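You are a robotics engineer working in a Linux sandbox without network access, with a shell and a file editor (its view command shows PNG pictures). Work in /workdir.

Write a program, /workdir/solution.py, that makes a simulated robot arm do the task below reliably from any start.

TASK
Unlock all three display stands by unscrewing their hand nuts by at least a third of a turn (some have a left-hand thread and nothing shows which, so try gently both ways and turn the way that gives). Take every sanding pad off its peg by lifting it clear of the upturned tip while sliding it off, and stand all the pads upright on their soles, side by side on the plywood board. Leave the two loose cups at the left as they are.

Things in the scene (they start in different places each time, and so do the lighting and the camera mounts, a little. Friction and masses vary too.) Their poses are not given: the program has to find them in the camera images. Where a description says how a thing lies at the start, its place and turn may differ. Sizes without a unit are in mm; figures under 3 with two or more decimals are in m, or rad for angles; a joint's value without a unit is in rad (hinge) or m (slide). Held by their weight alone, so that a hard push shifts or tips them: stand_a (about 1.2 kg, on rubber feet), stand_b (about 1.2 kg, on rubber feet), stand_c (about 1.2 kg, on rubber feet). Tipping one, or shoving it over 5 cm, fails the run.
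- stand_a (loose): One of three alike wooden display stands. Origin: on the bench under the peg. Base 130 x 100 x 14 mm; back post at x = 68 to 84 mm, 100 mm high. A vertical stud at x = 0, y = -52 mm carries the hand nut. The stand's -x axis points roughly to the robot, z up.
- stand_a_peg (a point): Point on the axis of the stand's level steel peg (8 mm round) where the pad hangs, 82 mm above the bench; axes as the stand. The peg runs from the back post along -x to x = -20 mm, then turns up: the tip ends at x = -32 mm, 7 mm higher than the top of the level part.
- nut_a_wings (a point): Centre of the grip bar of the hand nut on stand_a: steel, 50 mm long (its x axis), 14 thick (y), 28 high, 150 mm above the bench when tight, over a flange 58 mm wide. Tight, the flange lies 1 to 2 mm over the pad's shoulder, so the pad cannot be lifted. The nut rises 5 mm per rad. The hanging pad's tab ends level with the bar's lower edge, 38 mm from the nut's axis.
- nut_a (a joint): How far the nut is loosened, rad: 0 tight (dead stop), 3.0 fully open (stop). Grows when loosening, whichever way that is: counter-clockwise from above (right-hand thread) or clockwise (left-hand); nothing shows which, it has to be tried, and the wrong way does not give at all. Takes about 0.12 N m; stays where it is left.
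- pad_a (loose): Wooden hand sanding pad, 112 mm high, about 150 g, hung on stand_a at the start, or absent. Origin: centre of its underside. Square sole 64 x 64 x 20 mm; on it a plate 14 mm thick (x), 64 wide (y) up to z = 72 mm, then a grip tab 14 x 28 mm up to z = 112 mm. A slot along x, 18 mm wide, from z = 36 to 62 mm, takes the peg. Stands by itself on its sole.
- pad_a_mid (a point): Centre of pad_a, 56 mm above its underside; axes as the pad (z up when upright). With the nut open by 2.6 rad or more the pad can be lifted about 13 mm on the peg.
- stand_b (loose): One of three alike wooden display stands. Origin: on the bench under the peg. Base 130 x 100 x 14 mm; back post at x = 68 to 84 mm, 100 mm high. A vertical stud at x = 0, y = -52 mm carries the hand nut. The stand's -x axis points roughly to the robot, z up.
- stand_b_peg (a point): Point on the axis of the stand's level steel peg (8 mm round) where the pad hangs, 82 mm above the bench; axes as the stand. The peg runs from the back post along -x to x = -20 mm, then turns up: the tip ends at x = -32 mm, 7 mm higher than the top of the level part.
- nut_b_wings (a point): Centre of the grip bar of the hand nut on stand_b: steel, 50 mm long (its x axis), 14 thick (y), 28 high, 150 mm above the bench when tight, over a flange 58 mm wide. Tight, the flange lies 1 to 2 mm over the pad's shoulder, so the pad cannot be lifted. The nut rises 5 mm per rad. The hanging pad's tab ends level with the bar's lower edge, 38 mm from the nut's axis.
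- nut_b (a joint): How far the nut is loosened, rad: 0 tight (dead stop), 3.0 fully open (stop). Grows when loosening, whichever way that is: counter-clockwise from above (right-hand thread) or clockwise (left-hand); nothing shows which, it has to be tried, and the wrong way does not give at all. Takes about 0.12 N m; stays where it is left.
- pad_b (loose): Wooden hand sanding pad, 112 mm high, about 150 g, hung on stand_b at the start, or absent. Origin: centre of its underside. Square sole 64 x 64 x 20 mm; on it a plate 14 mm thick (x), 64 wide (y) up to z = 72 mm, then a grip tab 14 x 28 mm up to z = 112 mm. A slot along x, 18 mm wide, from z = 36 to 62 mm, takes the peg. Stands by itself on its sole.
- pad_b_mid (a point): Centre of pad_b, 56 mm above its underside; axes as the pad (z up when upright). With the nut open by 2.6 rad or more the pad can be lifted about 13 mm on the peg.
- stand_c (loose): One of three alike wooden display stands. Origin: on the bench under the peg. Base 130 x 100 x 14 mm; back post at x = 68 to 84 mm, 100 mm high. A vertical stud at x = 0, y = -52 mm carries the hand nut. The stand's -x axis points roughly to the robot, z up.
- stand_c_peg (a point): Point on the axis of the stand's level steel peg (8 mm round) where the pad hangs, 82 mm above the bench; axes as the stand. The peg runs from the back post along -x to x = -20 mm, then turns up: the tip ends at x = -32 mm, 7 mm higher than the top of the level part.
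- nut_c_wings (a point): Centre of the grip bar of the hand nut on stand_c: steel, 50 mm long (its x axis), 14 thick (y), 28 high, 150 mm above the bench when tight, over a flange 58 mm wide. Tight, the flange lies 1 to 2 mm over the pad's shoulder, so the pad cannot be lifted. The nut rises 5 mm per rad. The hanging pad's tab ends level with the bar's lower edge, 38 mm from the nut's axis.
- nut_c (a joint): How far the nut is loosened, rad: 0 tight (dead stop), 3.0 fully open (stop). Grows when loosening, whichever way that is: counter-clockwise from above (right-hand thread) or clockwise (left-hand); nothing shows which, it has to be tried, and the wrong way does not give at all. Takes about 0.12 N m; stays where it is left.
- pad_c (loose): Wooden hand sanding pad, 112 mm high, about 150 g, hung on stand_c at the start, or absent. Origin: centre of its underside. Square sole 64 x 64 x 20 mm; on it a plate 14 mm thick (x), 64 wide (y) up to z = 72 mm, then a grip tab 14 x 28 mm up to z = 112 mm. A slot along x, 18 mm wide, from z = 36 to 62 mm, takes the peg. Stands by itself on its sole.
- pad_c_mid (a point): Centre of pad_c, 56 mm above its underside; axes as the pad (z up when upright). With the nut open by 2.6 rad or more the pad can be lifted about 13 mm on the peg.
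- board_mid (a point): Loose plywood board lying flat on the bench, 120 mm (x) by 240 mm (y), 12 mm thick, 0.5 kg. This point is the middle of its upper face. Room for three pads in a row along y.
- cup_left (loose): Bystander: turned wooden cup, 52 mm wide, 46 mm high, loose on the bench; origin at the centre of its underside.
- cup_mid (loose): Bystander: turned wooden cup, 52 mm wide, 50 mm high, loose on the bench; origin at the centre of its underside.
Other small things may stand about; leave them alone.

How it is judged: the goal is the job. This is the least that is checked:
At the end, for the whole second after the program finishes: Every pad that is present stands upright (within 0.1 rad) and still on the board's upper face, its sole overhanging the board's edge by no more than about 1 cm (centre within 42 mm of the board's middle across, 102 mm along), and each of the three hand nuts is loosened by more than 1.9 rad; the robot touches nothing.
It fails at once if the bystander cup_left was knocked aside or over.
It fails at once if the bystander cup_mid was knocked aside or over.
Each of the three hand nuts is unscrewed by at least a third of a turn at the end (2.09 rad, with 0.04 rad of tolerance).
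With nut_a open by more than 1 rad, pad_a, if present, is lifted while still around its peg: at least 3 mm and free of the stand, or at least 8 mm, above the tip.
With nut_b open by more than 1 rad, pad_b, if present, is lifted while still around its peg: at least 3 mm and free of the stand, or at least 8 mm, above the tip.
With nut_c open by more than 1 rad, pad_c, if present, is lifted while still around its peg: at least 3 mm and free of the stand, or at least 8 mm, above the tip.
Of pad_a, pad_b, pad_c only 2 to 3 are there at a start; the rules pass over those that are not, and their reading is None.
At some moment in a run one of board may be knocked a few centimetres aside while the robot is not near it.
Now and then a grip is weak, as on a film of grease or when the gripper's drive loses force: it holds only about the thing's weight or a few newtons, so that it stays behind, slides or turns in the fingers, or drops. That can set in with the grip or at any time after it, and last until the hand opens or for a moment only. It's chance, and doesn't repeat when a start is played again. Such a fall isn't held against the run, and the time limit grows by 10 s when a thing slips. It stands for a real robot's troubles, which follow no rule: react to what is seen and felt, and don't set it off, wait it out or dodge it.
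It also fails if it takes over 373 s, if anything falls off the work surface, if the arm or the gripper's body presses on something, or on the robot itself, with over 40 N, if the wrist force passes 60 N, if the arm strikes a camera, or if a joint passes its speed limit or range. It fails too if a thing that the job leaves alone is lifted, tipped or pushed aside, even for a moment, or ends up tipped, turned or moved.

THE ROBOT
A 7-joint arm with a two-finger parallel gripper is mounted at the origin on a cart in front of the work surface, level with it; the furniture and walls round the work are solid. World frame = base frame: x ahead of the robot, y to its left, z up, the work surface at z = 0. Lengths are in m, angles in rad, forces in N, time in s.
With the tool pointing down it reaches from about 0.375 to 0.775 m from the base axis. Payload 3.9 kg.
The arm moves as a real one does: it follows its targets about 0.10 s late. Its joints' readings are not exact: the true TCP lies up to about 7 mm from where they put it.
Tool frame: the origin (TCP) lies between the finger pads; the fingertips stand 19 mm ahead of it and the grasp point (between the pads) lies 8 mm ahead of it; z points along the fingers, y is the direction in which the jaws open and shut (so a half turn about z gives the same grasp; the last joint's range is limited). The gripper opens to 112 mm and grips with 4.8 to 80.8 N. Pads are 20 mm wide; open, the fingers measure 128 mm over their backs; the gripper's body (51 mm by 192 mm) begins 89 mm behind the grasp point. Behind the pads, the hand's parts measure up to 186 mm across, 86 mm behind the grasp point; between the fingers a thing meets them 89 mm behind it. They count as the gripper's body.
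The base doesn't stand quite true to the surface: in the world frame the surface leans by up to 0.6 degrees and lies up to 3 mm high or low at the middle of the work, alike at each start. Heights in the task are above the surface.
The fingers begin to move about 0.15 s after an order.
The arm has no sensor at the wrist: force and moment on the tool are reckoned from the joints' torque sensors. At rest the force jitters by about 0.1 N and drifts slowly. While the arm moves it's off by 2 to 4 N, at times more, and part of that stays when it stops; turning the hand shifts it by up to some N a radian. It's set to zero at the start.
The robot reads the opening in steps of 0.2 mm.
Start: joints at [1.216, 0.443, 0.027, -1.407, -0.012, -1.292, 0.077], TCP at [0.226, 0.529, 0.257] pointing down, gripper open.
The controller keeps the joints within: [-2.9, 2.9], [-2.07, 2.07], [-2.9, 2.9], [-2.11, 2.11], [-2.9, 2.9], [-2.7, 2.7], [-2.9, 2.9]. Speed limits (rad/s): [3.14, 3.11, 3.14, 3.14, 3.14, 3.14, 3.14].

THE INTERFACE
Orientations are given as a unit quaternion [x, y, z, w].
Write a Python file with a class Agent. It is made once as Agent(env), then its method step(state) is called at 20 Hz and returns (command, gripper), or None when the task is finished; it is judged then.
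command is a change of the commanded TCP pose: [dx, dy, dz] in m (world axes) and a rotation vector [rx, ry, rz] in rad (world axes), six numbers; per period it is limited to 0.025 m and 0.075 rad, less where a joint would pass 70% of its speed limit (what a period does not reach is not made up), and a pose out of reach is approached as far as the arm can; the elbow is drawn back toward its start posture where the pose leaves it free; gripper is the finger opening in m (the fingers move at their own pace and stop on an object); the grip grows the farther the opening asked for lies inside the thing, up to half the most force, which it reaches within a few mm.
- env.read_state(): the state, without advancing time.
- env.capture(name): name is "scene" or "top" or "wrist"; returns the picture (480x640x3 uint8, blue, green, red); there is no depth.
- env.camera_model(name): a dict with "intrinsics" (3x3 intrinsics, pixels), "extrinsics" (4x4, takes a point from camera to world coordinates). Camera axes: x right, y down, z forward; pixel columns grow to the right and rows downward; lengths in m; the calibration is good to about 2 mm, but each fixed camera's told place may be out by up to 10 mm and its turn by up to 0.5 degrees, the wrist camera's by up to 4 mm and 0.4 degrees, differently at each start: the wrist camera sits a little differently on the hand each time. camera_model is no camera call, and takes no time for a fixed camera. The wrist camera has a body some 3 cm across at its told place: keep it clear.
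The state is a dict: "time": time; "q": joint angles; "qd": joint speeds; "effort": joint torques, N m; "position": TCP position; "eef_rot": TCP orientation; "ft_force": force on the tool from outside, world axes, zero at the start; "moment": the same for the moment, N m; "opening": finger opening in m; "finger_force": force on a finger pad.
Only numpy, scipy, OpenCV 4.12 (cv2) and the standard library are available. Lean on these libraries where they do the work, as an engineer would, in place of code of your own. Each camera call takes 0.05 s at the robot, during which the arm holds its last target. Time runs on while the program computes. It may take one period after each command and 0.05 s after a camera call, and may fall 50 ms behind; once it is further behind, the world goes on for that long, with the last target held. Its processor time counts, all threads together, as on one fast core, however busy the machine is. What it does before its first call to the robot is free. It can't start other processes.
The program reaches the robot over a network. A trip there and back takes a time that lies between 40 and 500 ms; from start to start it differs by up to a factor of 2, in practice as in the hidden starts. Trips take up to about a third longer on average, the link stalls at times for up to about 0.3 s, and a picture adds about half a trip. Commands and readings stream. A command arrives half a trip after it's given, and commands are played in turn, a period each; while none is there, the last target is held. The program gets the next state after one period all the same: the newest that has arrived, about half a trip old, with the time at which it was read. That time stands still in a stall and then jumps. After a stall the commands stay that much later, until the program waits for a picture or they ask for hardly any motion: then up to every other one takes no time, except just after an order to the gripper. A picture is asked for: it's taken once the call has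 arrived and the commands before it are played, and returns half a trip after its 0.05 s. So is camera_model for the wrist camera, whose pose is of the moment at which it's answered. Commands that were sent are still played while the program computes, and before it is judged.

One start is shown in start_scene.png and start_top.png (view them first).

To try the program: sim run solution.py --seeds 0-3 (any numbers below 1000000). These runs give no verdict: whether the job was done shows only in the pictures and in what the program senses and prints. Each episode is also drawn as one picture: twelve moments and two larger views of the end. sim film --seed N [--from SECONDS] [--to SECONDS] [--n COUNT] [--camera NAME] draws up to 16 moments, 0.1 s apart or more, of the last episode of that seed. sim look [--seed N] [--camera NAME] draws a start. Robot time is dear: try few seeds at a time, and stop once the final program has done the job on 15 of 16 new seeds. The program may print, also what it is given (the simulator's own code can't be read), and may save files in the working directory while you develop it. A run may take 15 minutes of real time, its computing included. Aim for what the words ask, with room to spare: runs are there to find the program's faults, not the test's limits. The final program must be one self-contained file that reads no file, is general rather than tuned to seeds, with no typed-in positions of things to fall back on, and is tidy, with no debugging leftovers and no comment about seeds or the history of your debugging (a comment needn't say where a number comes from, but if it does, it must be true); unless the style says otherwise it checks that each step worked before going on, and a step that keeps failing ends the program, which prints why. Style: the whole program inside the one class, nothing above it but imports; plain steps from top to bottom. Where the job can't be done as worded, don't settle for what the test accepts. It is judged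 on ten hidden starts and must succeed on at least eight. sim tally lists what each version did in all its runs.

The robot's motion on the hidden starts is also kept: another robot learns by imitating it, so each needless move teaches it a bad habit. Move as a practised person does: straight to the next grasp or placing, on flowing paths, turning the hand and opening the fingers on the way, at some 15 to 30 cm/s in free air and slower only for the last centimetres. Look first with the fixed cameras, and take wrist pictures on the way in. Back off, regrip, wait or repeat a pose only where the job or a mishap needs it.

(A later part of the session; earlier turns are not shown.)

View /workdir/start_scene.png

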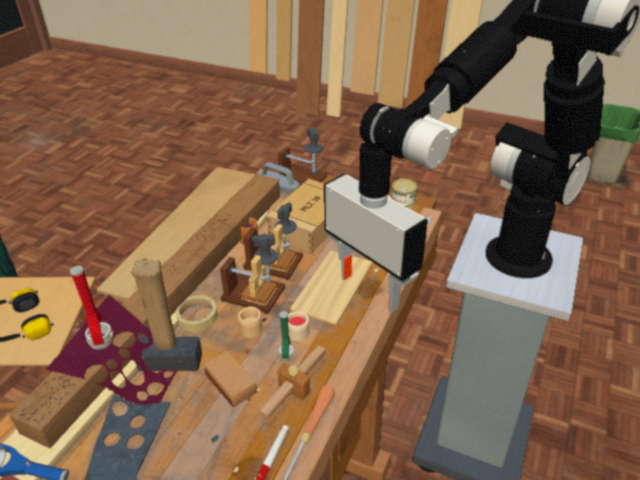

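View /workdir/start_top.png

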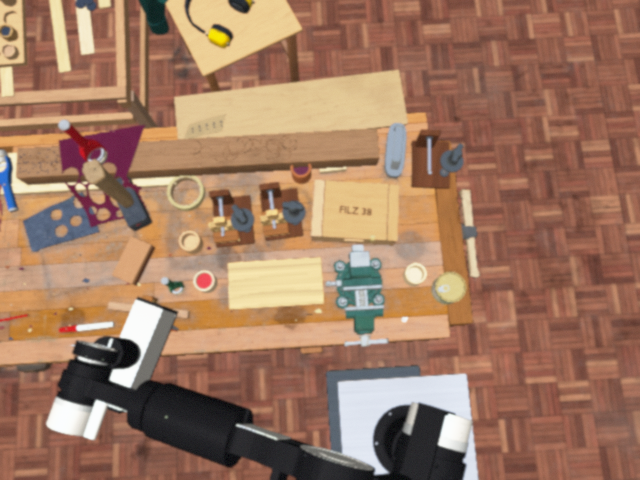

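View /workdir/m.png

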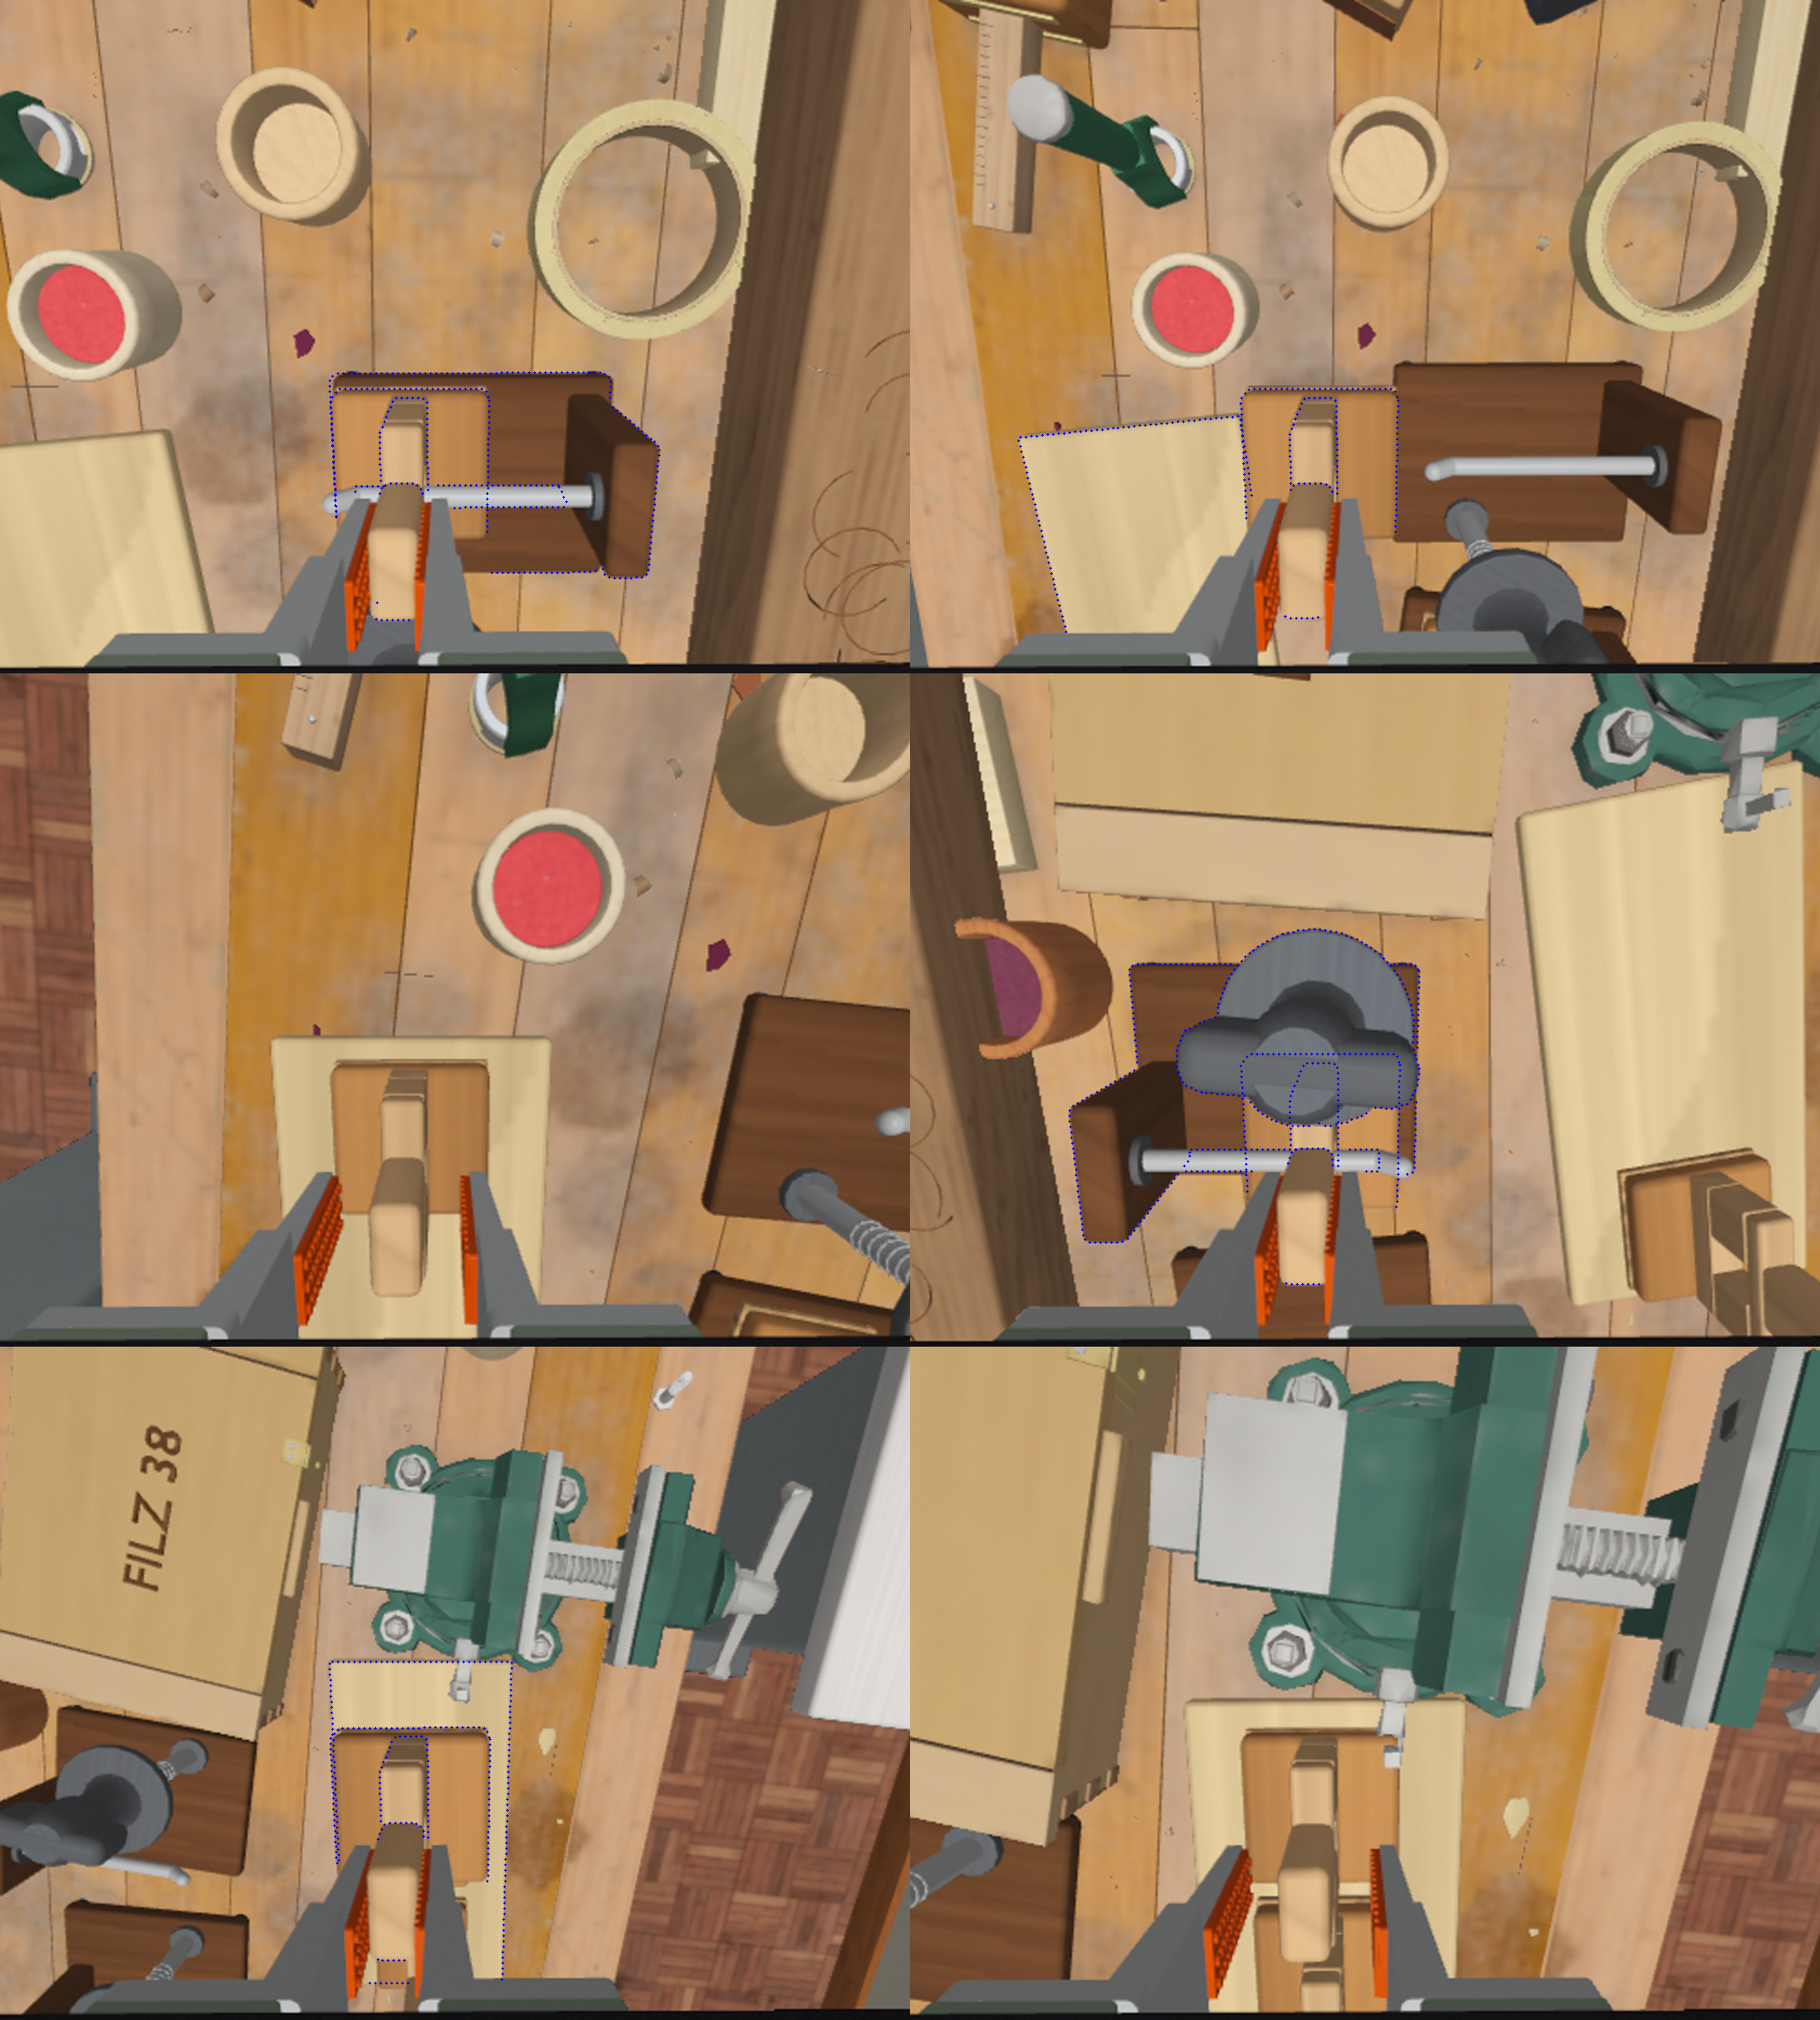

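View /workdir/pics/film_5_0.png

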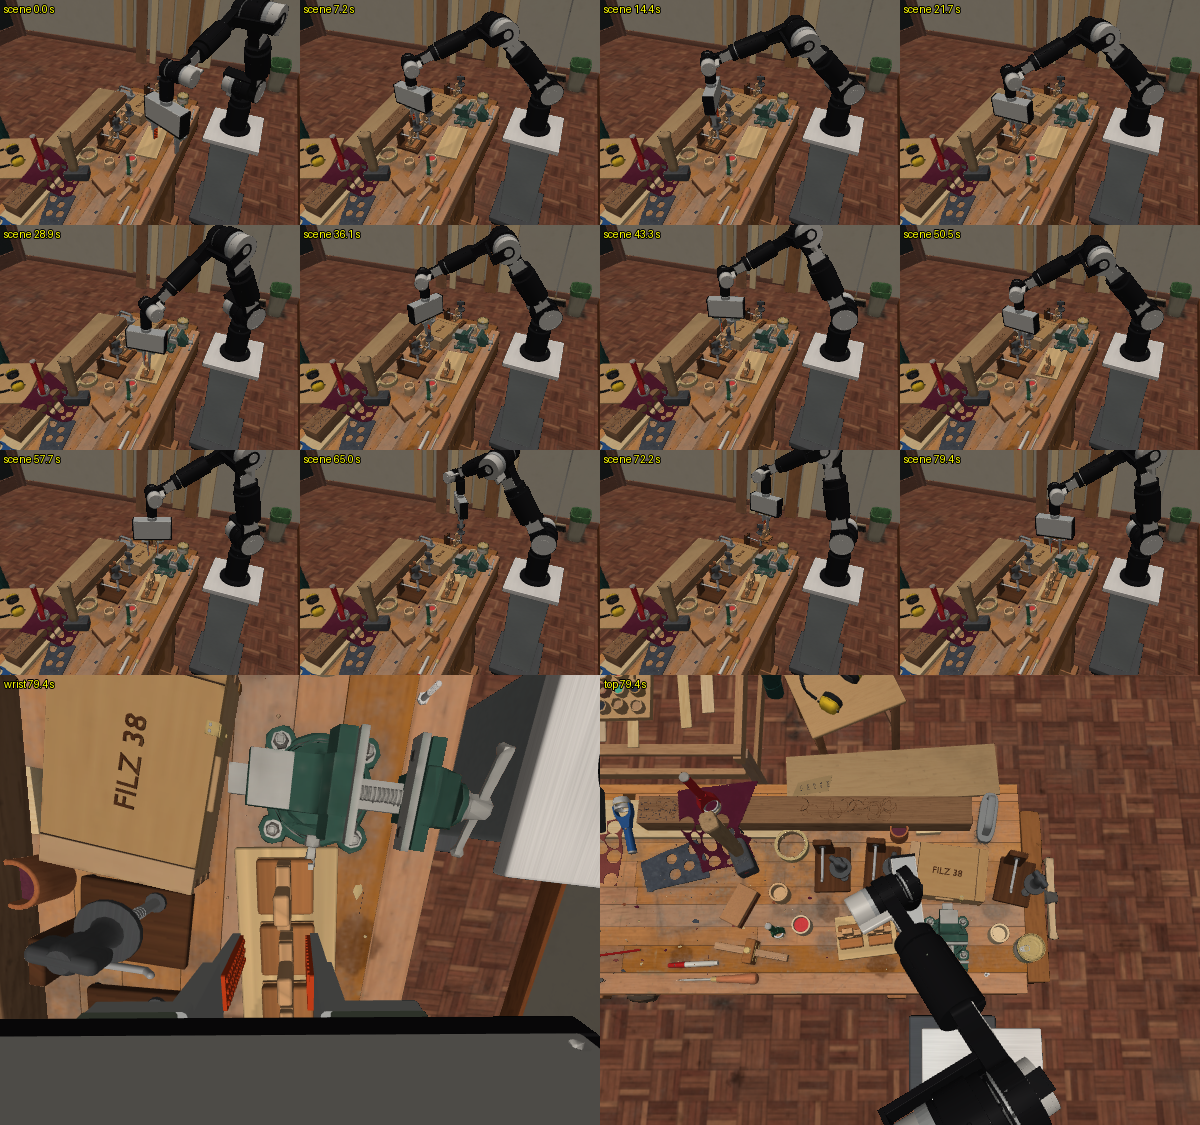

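```bash
cd /workdir; python3 show.py 56218 log 74.5 78 4; cp $(ls -t d/r56218* | head -1) d/first.pkl; python3 - <<'E'
from ed import *
rep('''    PAD_PARTS = ("sole", "plate", "tab")\n''','')
rep("material not in self.PAD_PARTS",'not material.startswith("pad")')
rep("    JAWS_OPEN, JAWS_WIDE, JAWS_SHUT = 0.038, 0.068, 0.0136\n","""    ROW = (0.080, 0.009, -0.062)         # places along the board
    JAWS_OPEN, JAWS_WIDE = 0.038, 0.068
    LOOSE, GENTLE, FIRM = 0.0001, 0.0004, 0.004  # how far inside a thing the jaws are sent
""")
rep("0.07, 0.16 ","0.07, 0.17 ");rep("TURN_SPEED = 1.35 ","TURN_SPEED = 1.4  ")
between("            if stand.pad is not None:\n","        yield from self.move((self.raised(self.target, self.OVER","""            if stand.pad is not None:
                yield from self.take_off_peg(stand)
                yield from self.bring_to_board()
""")
rep("        stand.pad = self.hanging_pad(view, stand)\n","""        stand.pad = self.hanging_pad(view, stand)
        if stand is self.stands[0]:
            self.board[2] += stand.pose[2]
""")
rep("""            yield from self.grip()
            if self.holding() and not""","""            yield from self.grip(0.014, self.GENTLE)
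            if self.holding() and not""")
rep("start + (0, 0, 0, 0, 0, sense * nudge)","start + (0, 0, self.NUT_RISE * nudge, 0, 0, sense * nudge)")
rep("""            yield from self.move((start + (0, 0, self.NUT_RISE * nudge, 0, 0, sense * nudge), self.SLOW), turn_speed=0.25)""","""            nudged = start + (0, 0, self.NUT_RISE * nudge, 0, 0, sense * nudge)
            yield from self.move((nudged, self.SLOW), turn_speed=0.25)""")
between("    def turn_nut","    # ---------------------------------------------------------------- where",'''    def turn_nut(self, stand, aim):
        """Follow the thread as far as the wrist allows. A light press keeps the stand from turning along."""
        turn = min(aim - abs(stand.turned), self.WRIST_RANGE + stand.thread * self.state["q"][6])
        start = self.shifted(self.target, (0, 0, -self.NUT_PRESS * (self.load()[2] < 4)))
        end = start + (0, 0, self.NUT_RISE * turn, 0, 0, stand.thread * turn)
        give = pulling = 0
        for pose in self.path((start, 0.01), (end, self.NEAR)):
            press, torque = self.load()[[2, 5]]
            give += 6e-6 * (press - np.clip(press, 4, 16))
            pulling = pulling + 1 if press < -8 else 0
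            if not self.holding() or press > 40 or abs(torque) > 0.9 or pulling > self.lag() + 6:
                break
            yield self.command(self.shifted(pose, (0, 0, give)))
        stand.turned += self.target[5] - start[5]
        yield from self.hold(1)

    def take_off_peg(self, stand):
        """Grip the tab, lift the pad clear of the peg's tip, see that it came along, and slide it off."""
        for _ in range(5):
            along = self.matrix(stand.pose)[:3, 0] * (1, 1, 0)
            grasp = np.r_[stand.pad[:3] + (0, 0, self.PAD_GRIP), 0, 0,
                          self.handy_yaw(stand.pose[5] + np.pi / 2, stand.pad)]
            if np.linalg.norm(self.target[:2] - grasp[:2]) > 0.008:
                yield from self.move(*self.arc_to(self.raised(grasp, 0.18)), (grasp, self.NEAR))
            else:
                yield from self.move((grasp, self.NEAR))
            yield from self.settle()
            yield from self.grip(0.014, self.FIRM)
            self.in_hand = np.array([0, 0, -self.PAD_GRIP, 0, 0, np.pi / 2])
            yield from self.move((self.shifted(grasp, (0, 0, self.PAD_LIFT)), self.SLOW))
            view = yield from self.look()
            self.hide(view, self.stand_parts(stand.pose, stand.bar + stand.turned, abs(stand.turned), False)[-3:])
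            if self.holding() and self.measure_held_pad(view) and self.in_hand[2] > -self.PAD_GRIP - 0.004:
                self.tare()
                on_axis = self.shifted(grasp, along * (along @ (stand.pose - grasp)[:3]))
                way_out = ((0.028, self.PAD_LIFT, 0.06), (0.040, 0.025, 0.06), (0.050, 0.030, 0.08),
                           (0.069, 0.035, 0.1), (0.073, self.LOW_CARRY - self.PAD_HANG, 0.1))
                legs = [(self.shifted(on_axis, -slide * along + (0, 0, lift)), speed) for slide, lift, speed in way_out]
                if (yield from self.move(*legs, stop=lambda: not self.holding() or self.load()[:3] @ along > 7)):
                    stand.pad = None
                    return
            else:
                yield from self.move((self.shifted(grasp, (0, 0, self.PAD_LIFT / 2)), self.SLOW))
            print("The pad did not come along; looking for a new hold.")
            yield from self.release(self.JAWS_OPEN)
            view = yield from self.look()
            self.refine_stand(view, stand, reaches=(12, 8, 4, 2))
            stand.pad = self.pad_on_peg(view, stand)
            if stand.pad is None:
                return
        raise RuntimeError("a pad does not come off its peg")

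    def bring_to_board(self):
        """Stand the pad on the next place in the row, picking it up again if it falls or ends up askew."""
        pad = None
        for _ in range(6):
            if not self.holding():
                if pad is None:
                    pad = yield from self.find_fallen_pad()
                yield from self.pick_up(pad)
            yield from self.carry()
            pad = (yield from self.set_down()) if self.holding() else None
            if pad is not None and self.in_its_place(pad):
                self.placed.append(self.compose(self.inverse(self.board), pad))
                return
            print("The pad is not in its place; fetching it.")
        raise RuntimeError("a pad cannot be stood on the board")

    def carry(self):
        """Bring the pad to just over its place, checking the board and the grip on the way in."""
        def dropped():
            return not self.holding()

        if not dropped() and np.linalg.norm(self.target[:2] - self.board[:2]) > 0.33:
            height = self.HIGH_CARRY + self.PAD_GRIP
            yield from self.move(*self.arc_to(self.raised(self.placing_pose(), height), height), stop=dropped)
        if dropped():
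            return
        view = yield from self.look()
        if dropped():
            return
        self.measure_held_pad(view)
        if not self.locate_board(view):
            above = np.r_[self.board[:2], self.HIGH_CARRY + self.PAD_GRIP + 0.04, self.target[3:]]
            yield from self.move(*self.arc_to(above, above[2]))
            if not self.locate_board((yield from self.look())):
                raise RuntimeError("the board is not to be seen")
        place = self.placing_pose()
        over = self.raised(self.shifted(place, (0, 0, self.LOW_CARRY - 0.012)), self.target[2] - 0.02)
        legs = [(over, self.FAST), (self.shifted(place, (0, 0, 0.012)), 0.15)]
        if self.placed and self.target[2] < place[2] + 0.12:
            # Lower than the standing pads, so come in across the row.
            across = self.matrix(self.board)[:3, 0]
            legs.insert(0, (self.shifted(over, across * np.clip(across @ (self.target - over)[:3], -0.06, 0.06)),
                            self.FAST))
        yield from self.move(*legs, (self.shifted(place, (0, 0, 0.004)), self.SLOW), stop=dropped)

    def set_down(self):
        """Lower the pad until the board is felt and let go. Returns the pose it is seen in, or None."""
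        self.tare()
        self.jaws = self.width - self.GENTLE
        for step in (0.006, 0.003, 0.003, 0.003, 0.003):
            yield from self.move((self.shifted(self.target, (0, 0, -step)), self.SLOW), stop=self.touching)
            yield from self.hold(self.lag() + 3, self.touching)
            if self.touching() or not self.holding():
                break
        pad = self.compose(self.hand(), self.in_hand)
        yield from self.release(self.width + 0.024)
        view = yield from self.look()
        return self.locate_pad(view, [np.r_[pad[:2], self.board[2], 0, 0, pad[5]]], span=16)[1]

    def in_its_place(self, pad):
        x, y, z = self.compose(self.inverse(self.board), pad)[:3]
        return self.tilt(pad) < 0.09 and abs(x) < 0.02 and abs(y - self.ROW[len(self.placed)]) < 0.008 and z < 0.008

    def find_fallen_pad(self):
        """Look down where the pad was last held, and then round about, for a pad resting in any way."""
        self.jaws = self.JAWS_WIDE
        spot = self.last_held[:2]
        for offset in ((0, 0), (0, 0.1), (0, -0.1), (0.09, 0), (-0.06, 0)):
            point = spot + offset
            yaw = self.handy_yaw(self.target[5], point)
            station = point - 0.05 * np.array([np.cos(yaw), np.sin(yaw)])
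            station *= max(1, 0.39 / np.linalg.norm(station))
            yield from self.move(*self.arc_to(np.r_[station, 0.27, 0, 0, yaw]))
            pad = self.resting_pad((yield from self.look()), point)
            if pad is not None:
                return pad
        raise RuntimeError("a fallen pad is not to be found")

    def pick_up(self, pad):
        """Lift a free pad by its tab. A lying one is held loosely at the tab's end, so that it swings upright."""
        face, side, up = self.matrix(pad)[:3, :3].T
        lying = self.tilt(pad) > 0.6
        axis, width = (face, 0.014) if abs(face[2]) < max(abs(side[2]), 0.3) else (side, 0.028)
        point = self.apply(pad, (0, 0, 0.106 if lying else self.PAD_GRIP))
        if lying:
            point[2] = max(point[2] + 0.012, self.board[2] + 0.011)
        yaw = self.handy_yaw(np.arctan2(axis[1], axis[0]) + np.pi / 2, point)
        roll = np.arctan(axis[2] / (axis[:2] @ (-np.sin(yaw), np.cos(yaw))))
        pitch = 0 if lying else np.arcsin(up[:2] @ (np.cos(yaw), np.sin(yaw)))
        grasp = np.r_[point, roll, pitch, yaw]
        before = self.shifted(grasp, 0.05 * self.matrix(grasp)[:3, 2])
        self.jaws = width + 0.028
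        yield from self.move(*self.arc_to(before))
        self.tare()
        if not (yield from self.move((grasp, self.SLOW), stop=lambda: self.load()[2] > 8)):
            yield from self.move((self.raised(self.target, self.hand()[2] + 0.002), self.NEAR))
        yield from self.settle()
        yield from self.grip(width, self.LOOSE if lying else self.FIRM)
        self.last_held = self.apply(pad, (0, 0, 0.04))
        self.in_hand = self.compose(self.inverse(self.hand()), pad)
        self.in_hand[1] = 0
        legs = [(self.shifted(grasp, -back * lying * up * (1, 1, 0) + (0, 0, lift)), 0.06)
                for back, lift in ((0.02, 0.045), (0.06, 0.09))]
        height = max(self.HIGH_CARRY + self.PAD_GRIP + 0.02, grasp[2] + 0.12)
        yield from self.move(*legs, (np.r_[legs[-1][0][:2], height, 0, 0, yaw], self.NEAR))
        self.jaws = width - self.FIRM
        view = yield from self.look()
        if self.holding():
            self.measure_held_pad(view, swings=np.arange(-2, 2.01, 0.08) if lying else (0,))

''')
between("    def nut_grasp","    def handy_yaw",'''    def nut_grasp(self, stand):
        """Hand pose on the nut's bar that leaves the wrist room for the turn that is still to come."""
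        point = self.apply(stand.pose, self.NUT_GRIP) + (0, 0, self.NUT_RISE * abs(stand.turned))
        middle = self.wrist_middle(point)
        yaw = self.nearest(stand.pose[5] + stand.bar + stand.turned, self.target[5] if stand.thread else middle)
        if stand.thread * (yaw - middle) + self.turn_wanted(stand) - abs(stand.turned) > self.WRIST_RANGE + 0.2:
            yaw -= stand.thread * np.pi
        return np.r_[point, 0, 0, yaw]

    @staticmethod
    def turn_wanted(stand):
        """A pad needs its nut nearly fully open; without one, a good third of a turn will do."""
        return 2.5 if stand.pad is None else 2.85

    def placing_pose(self):
        """Hand pose that stands the held pad on the next place in the row, with the jaws across the row."""
        point = self.apply(self.board, (0, self.ROW[len(self.placed)], 0))
        up = self.matrix(self.in_hand)[:3, 2]
        turn = np.r_[0, 0, 0, 0, np.clip(-np.arctan2(up[0], up[2]), -0.6, 0.6),
                     self.handy_yaw(self.board[5] + np.pi / 2, point)]
        sole = self.apply(self.compose(turn, self.in_hand), self.pad_shape[0])
        return self.shifted(turn, point - (*sole.mean(0)[:2], sole[:, 2].min()))

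''')
rep("        aim, enough = (2.45, 2.25) if stand.pad is None else (2.85, 2.6)\n","")
rep("self.turn_nut(stand, aim)","self.turn_nut(stand)");rep("def turn_nut(self, stand, aim)","def turn_nut(self, stand)")
rep("min(aim - abs","min(self.turn_wanted(stand) - abs");rep(">= enough:",">= self.turn_wanted(stand) - 0.25:")
between("    def move(","        poses, times =",'''    def move(self, *legs, turn_speed=TURN_SPEED, stop=lambda: False):
        """Follow a path. Returns False if stop() cut it short."""
        for pose in self.path(*legs, turn_speed=turn_speed):
            if stop():
                return False
            yield self.command(pose)
        return True

    def path(self, *legs, turn_speed=TURN_SPEED):
        """One pose per period through (pose, speed) legs, with rounded corners, start and end."""
''')
between("        path = [np.convolve","    def hold(",'''        return np.transpose([np.convolve(np.interp(ticks, times, axis), window / window.sum(), "valid")
                             for axis in np.transpose(poses)])

    def command(self, pose):
        turn = Rotation.from_euler("xyz", pose[3:]) * Rotation.from_euler("xyz", self.target[3:]).inv()
        change = np.r_[pose[:3] - self.target[:3], turn.as_rotvec()]
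        self.target = pose
        return change, self.jaws

''')
between("    def grip","    def tare",'''    def grip(self, width, squeeze):
        self.width, self.jaws = width, width - squeeze
        yield from self.hold(self.lag() + 25, lambda: self.state["opening"] < width + 0.016)
        self.tare()
        yield from self.hold(15, lambda: self.state["finger_force"] > 2)

    def release(self, opening):
        self.jaws = opening
        yield from self.hold(self.lag() + 25, lambda: self.state["opening"] > opening - 0.018)

    def holding(self):
        """Whether the fingers are stopped by a thing of the width they closed on."""
        opening = self.state["opening"]
        stopped = self.state["finger_force"] > 1 or opening > self.jaws + 0.002
        return self.jaws < self.width and stopped and -0.0015 < opening - self.width < 0.005

    def touching(self):
        return self.load()[2] > 3

''')
rep("        self.placed = []\n","        self.placed = []  # poses of the pads on the board, in the board's frame\n        self.jaws = self.width = 0\n")
rep("""        try:
            return next""","""        if self.holding():
            self.last_held = np.array(state["position"])
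        try:
            return next""")
between("    def measure_held_pad","    def find_board",'''    def pad_on_peg(self, view, stand):
        """Where along the peg a pad that was let go hangs, or None if it has left the peg."""
        self.hide(view, self.stand_parts(stand.pose, stand.bar + stand.turned, abs(stand.turned), False)[-3:])
        guesses = [self.compose(stand.pose, np.array([x - 0.06 * pitch, 0, self.PAD_HANG, 0, pitch, 0]))
                   for x in (0, -0.01, -0.02) for pitch in (-0.15, 0, 0.15)]
        _, pad = self.locate_pad(view, guesses, span=10)
        if pad is None:
            return None
        x, _, z = self.apply(self.compose(self.inverse(stand.pose), pad), (0, 0, self.PAD_GRIP))
        if z < self.PAD_HANG + self.PAD_GRIP - 0.007 or x < -0.036:
            return None
        return self.compose(stand.pose, np.array([x, 0, self.PAD_HANG, 0, 0, 0]))

    def measure_held_pad(self, view, swings=(0,)):
        """Update the pad's pose in the hand, where it may have slid or swung. Returns whether it was seen."""
        def held(x):
            return self.compose(np.array([x[0], 0, x[1], 0, x[2], 0]), self.in_hand)

        def parts(x):
            return self.pad_parts(view, self.compose(hand, held(x)))

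        hand = self.hand()
        guesses = [(0, -slip, swing) for slip in np.arange(0, 0.033 if len(swings) == 1 else 0.007, 0.003)
                   for swing in swings if self.tilt(held((0, 0, swing))) < 1.2]
        guess = max(guesses, key=lambda x: self.scores(view, parts(x), np.zeros((1, 2)))[0], default=(0, 0, 0))
        x, match = self.fit(view, parts, guess, (0.002, 0.005, 0.02), reaches=(4, 2, 2))
        if match > 0.5:
            self.in_hand = held(x)
        return match > 0.5

    def resting_pad(self, view, point):
        """The best-fitting pad near a point, standing, on its side or on its face; None if there is none."""
        rests = [(0, 0, 0, np.pi), (0.032, np.pi / 2, 0, 2 * np.pi), (0.036, 0, 1.83, 2 * np.pi)]
        others = [self.compose(self.board, pad) for pad in self.placed]
        others += [self.shifted(stand.pose, (0, 0, self.PAD_HANG)) for stand in self.stands if not stand.thread]
        for other in others:
            self.hide(view, self.pad_parts(view, other))
        best = 0, None
        for offset in sorted(itertools.product((0, -0.08, 0.08), repeat=2), key=np.linalg.norm):
            for (height, roll, pitch, symmetry), level in itertools.product(rests, (0.005, 0.07)):
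                guesses = [np.array([0, 0, level + height, roll, pitch, yaw]) for yaw in np.arange(0, symmetry, 0.21)]
                guesses = [self.shifted(pose, np.r_[point + offset - self.apply(pose, (0, 0, 0.04))[:2], 0])
                           for pose in guesses]
                best = max(best, self.locate_pad(view, guesses, span=36), key=lambda found: found[0])
            if best[0] > 17:
                break
        return best[1]

    def locate_pad(self, view, guesses, span):
        """Search and fit a free pad. Returns its score and pose, or (0, None)."""
        def moved(x):
            return self.compose(self.shifted(x, middle), self.shifted(pad, -middle))

        _, pad = self.search(view, lambda pose: self.pad_parts(view, pose), guesses, span)
        middle = self.apply(pad, (0, 0, 0.05))
        x, match = self.fit(view, lambda x: self.pad_parts(view, moved(x)), np.zeros(6),
                            (0.01, 0.01, 0.005, 0.05, 0.05, 0.1), reaches=(6, 4, 3, 2))
        if match < 0.6:
            return 0, None
        return self.scores(view, self.pad_parts(view, moved(x)), np.zeros((1, 2)))[0], moved(x)

''')
between("    def locate_board","    def fit(",'''    def locate_board(self, view):
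        """Measure the board anew, as it may have been knocked. Returns whether it was seen."""
        self.hide(view, self.pad_parts(view, self.compose(self.hand(), self.in_hand)))
        for span, turns in ((16, (0,)), (72, np.arange(-0.3, 0.31, 0.04))):
            _, pose = self.search(view, self.board_parts, [self.board + (0, 0, 0, 0, 0, yaw) for yaw in turns], span)
            pose, match = self.fit(view, self.board_parts, pose, (0.02, 0.02, 1e-4, 1e-4, 1e-4, 0.2))
            nudges = pose[:3] + 0.01 * np.r_[np.zeros((1, 3)), self.matrix(pose)[:3, :2].T, -self.matrix(pose)[:3, :2].T]
            pixels = self.project(view, nudges)
            scores = self.scores(view, self.board_parts(pose), pixels - pixels[0])
            if match > 0.6 and scores[1:].max() < 0.87 * scores[0]:  # held by edges both ways
                self.board = pose
                return True
        return False

    # ---------------------------------------------------------------- matching outlines to edges

    def search(self, view, parts, guesses, span):
        """Slide each guess's outline up to span pixels over the picture. Returns the best score and pose."""
        steps = np.arange(-span, span + 1, 2 if span < 36 else 3)
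        shifts = np.stack(np.meshgrid(steps, steps), -1).reshape(-1, 2)
        scores = np.array([self.scores(view, parts(pose), shifts) for pose in guesses])
        guess, shift = np.unravel_index(scores.argmax(), scores.shape)
        pose = guesses[guess]
        pixel = self.project(view, pose[None, :3])[0] + shifts[shift]
        return scores.max(), np.r_[self.on_level(view, pixel, pose[2]), pose[3:]]

    def scores(self, view, parts, shifts):
        """Mean contrast across the outline, for each shift of it in the picture."""
        total, count = np.zeros(len(shifts)), 10
        for edge in self.outline(view, parts, spacing=5):
            inner, outer = (self.sample(view.image, (edge.pixels + side * edge.normals)[:, None] + np.float32(shifts))
                            for side in (-2, 2))
            total += np.clip(self.contrast(edge.material, inner - outer), -30, 30).sum(0)
            count += len(edge.pixels)
        return total / count

''')
rep("    @staticmethod\n    def sample",'''    @staticmethod
    def hide(view, parts):
        """Ignore what these parts cover in a view."""
        view.hand = view.hand + parts

    @staticmethod
    def sample''')
s=__import__('ed').s.replace("view.hand","view.covers").replace("hand=[]","covers=[]");__import__('ed').s=s
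between("    def pad_parts","    def board_parts",'''    def pad_parts(self, view, pose):
        """Sole, plate and tab, each followed by its brightly lit uppermost face."""
        frame = self.matrix(pose)
        axis = np.abs(frame[2, :3]).argmax()
        parts = []
        for index, block in enumerate(self.pad_shape):
            low, high = block.min(0) + 0.0006, block.max(0) - 0.0006
            face = np.clip(block, low, high)
            face[:, axis] = (high if frame[2, axis] > 0 else low)[axis]
            parts += [(f"pad block {index}", block), (f"pad face {index}", face)]
        return [(material, part @ frame[:3, :3].T + frame[:3, 3]) for material, part in parts]

''')
import ed
ed.s=ed.s.replace("pad_parts(view, ","pad_parts(").replace("pad_parts(self, view, ","pad_parts(self, ").replace("lambda pose: self.pad_parts(pose)","self.pad_parts")
rep("    @staticmethod\n    def shifted",'''    def tilt(self, pose):
        return np.arccos(np.clip(self.matrix(pose)[2, 2], -1, 1))

    @staticmethod
    def shifted''')
save()
E
cat > t8.py <<'E'
from off import *
L,P,F,C,M=pickle.load(open('d/first.pkl','rb'))
class B(Agent):
    def fit(s,*a,**k):
        x,m=super().fit(*a,**k);s.m=m;return x,m
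A=B(Env());A.board=np.array([.399,.303,.0115,0,0,.106])
for n in (6,7,8,14,15,16,20,21,22):
    v=SimpleNamespace(**P[n]);v.covers=v.hand;v.image=v.image.astype('f4');A.state=v.st;A.in_hand=np.array([0,0,-.098,0,0,np.pi/2]);t=time.time()
    if n in(8,16,22):
        pad=A.compose(A.hand(),A.in_hand);print(n,pad,A.locate_pad(v,[pad],16),A.m,time.time()-t);continue
    if n in(6,14,20): A.hide(v,[p for i,p in enumerate([f for f in F if f[0]==n][-1][2]) if i in(7,9,10)])
    print(n,A.measure_held_pad(v),A.in_hand*1000,A.m,time.time()-t)
    A.in_hand=np.array([0,0,-.087,0,0,np.pi/2]);A.measure_held_pad(v);print('   ',A.in_hand*1000);t=time.time()
    if n in(7,15,21): print(A.locate_board(v),A.board,A.m,time.time()-t)
E
python3 t8.py
```

```text
74.57 [414.1 204.7 215.5] -1.448/-1.449 z160.1 q7 2.00 g 14.0 14 [ 0.6 -7.6 -1.5] -0.35 stand_on_board/move
74.78 [414.4 204.7 198.8] -1.448/-1.449 z130.7 q7 2.01 g 14.0 14 [ 0.2 -6.8  0. ] -0.34 stand_on_board/move
74.97 [414.  204.1 170.7] -1.449/-1.449 z114.8 q7 2.01 g 14.0 14 [-0.4 -7.2 -1.4] -0.34 stand_on_board/move
75.17 [414.1 203.9 139.5] -1.450/-1.449 z108.8 q7 2.01 g 14.0 14 [ 0.4 -7.7 -0.8] -0.36 stand_on_board/move
75.38 [413.8 203.  118.2] -1.448/-1.449 z106.3 q7 2.00 g 14.0 14 [ 0.5 -7.7 -1.2] -0.38 stand_on_board/move
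75.57 [413.6 203.3 111.5] -1.448/-1.449 z106.3 q7 2.00 g 14.0 14 [ 0.3 -7.9 -0.4] -0.37 stand_on_board/hold
75.78 [413.1 203.4 107.7] -1.448/-1.449 z106.3 q7 1.99 g 14.0 14 [-2.9 -7.  19.7] -0.31 stand_on_board/hold
75.97 [412.9 203.4 107.7] -1.448/-1.449 z106.3 q7 1.99 g 14.0 14 [-0.8 -5.7 15.4] -0.36 stand_on_board/release/hold
76.15 [412.9 203.4 107.7] -1.448/-1.449 z106.3 q7 1.99 g 14.0 14 [ 1.  -4.5 18. ] -0.37 stand_on_board/release/hold
76.38 [412.9 203.4 107.7] -1.448/-1.449 z106.3 q7 1.98 g 14.0 14 [ 0.7 -4.8 18.3] -0.37 stand_on_board/release/hold
76.57 [412.  202.7 106.4] -1.449/-1.449 z106.3 q7 1.98 g 25.4 0 [ 0.1 -7.6 -0. ] -0.36 stand_on_board/look/hold
77.21 [412.9 203.5 106.8] -1.449/-1.449 z113.5 q7 1.97 g 38.0 0 [-0.7 -7.5 -0.8] -0.37 move
77.42 [412.6 203.4 107.2] -1.449/-1.449 z156.3 q7 1.97 g 38.0 0 [-0.5 -7.1 -0.6] -0.36 move
77.62 [410.9 202.3 124.4] -1.449/-1.449 z201.3 q7 1.97 g 38.0 0 [-0.1 -7.9 -2.9] -0.34 move
77.81 [411.9 203.5 171.2] -1.448/-1.449 z212.0 q7 1.97 g 38.0 0 [ 0.3 -7.2 -0.3] -0.33 move
6 True [  -1.306    0.     -94.645   29.614    0.    1570.796] 0.5885714285714285 0.1894979476928711
    [  -1.109    0.     -94.869   26.88     0.    1570.796]
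7 True [  -1.428    0.     -95.014   30.115    0.    1570.796] 0.5714285714285714 0.16237759590148926
    [  -1.327    0.     -94.891   29.674    0.    1570.796]
True [ 0.389  0.306  0.012  0.    -0.     0.119] 0.9871794871794872 0.051908254623413086
8 [ 0.382  0.385  0.009 -0.006  0.006 -3.02 ] (np.float64(25.339887029474433), array([ 0.381,  0.385,  0.013,  0.001, -0.008, -3.019])) 0.7615384615384615 0.18145322799682617
14 True [   0.583    0.     -98.848   17.482    0.    1570.796] 0.7948717948717948 0.1546649932861328
    [   0.461    0.     -98.664   19.911    0.    1570.796]
15 True [   2.233    0.     -97.264   11.017    0.    1570.796] 0.7407407407407407 0.1534895896911621
    [   2.263    0.     -97.4     10.002    0.    1570.796]
False [ 0.389  0.306  0.012  0.    -0.     0.119] 0.41379310344827586 1.031836986541748
16 [ 0.4    0.279  0.009 -0.018  0.003  0.129] (np.float64(25.952173868815105), array([ 0.402,  0.277,  0.012,  0.013, -0.007,  0.13 ])) 0.714828897338403 0.169111967086792
20 True [  -0.186    0.    -100.676   10.867    0.    1570.796] 0.7662337662337663 0.15682697296142578
    [  -0.264    0.    -100.694   11.594    0.    1570.796]
21 True [   2.172    0.     -96.396   10.059    0.    1570.796] 0.8359788359788359 0.15740561485290527
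    [   2.197    0.     -96.39     8.912    0.    1570.796]
True [ 0.404  0.277  0.011  0.    -0.     0.123] 0.8608695652173913 0.3347175121307373
22 [0.413 0.204 0.009 0.003 0.004 0.122] (np.float64(25.98321259093142), array([ 0.413,  0.201,  0.011,  0.011, -0.006,  0.127])) 0.7722007722007722 0.1668839454650879
```

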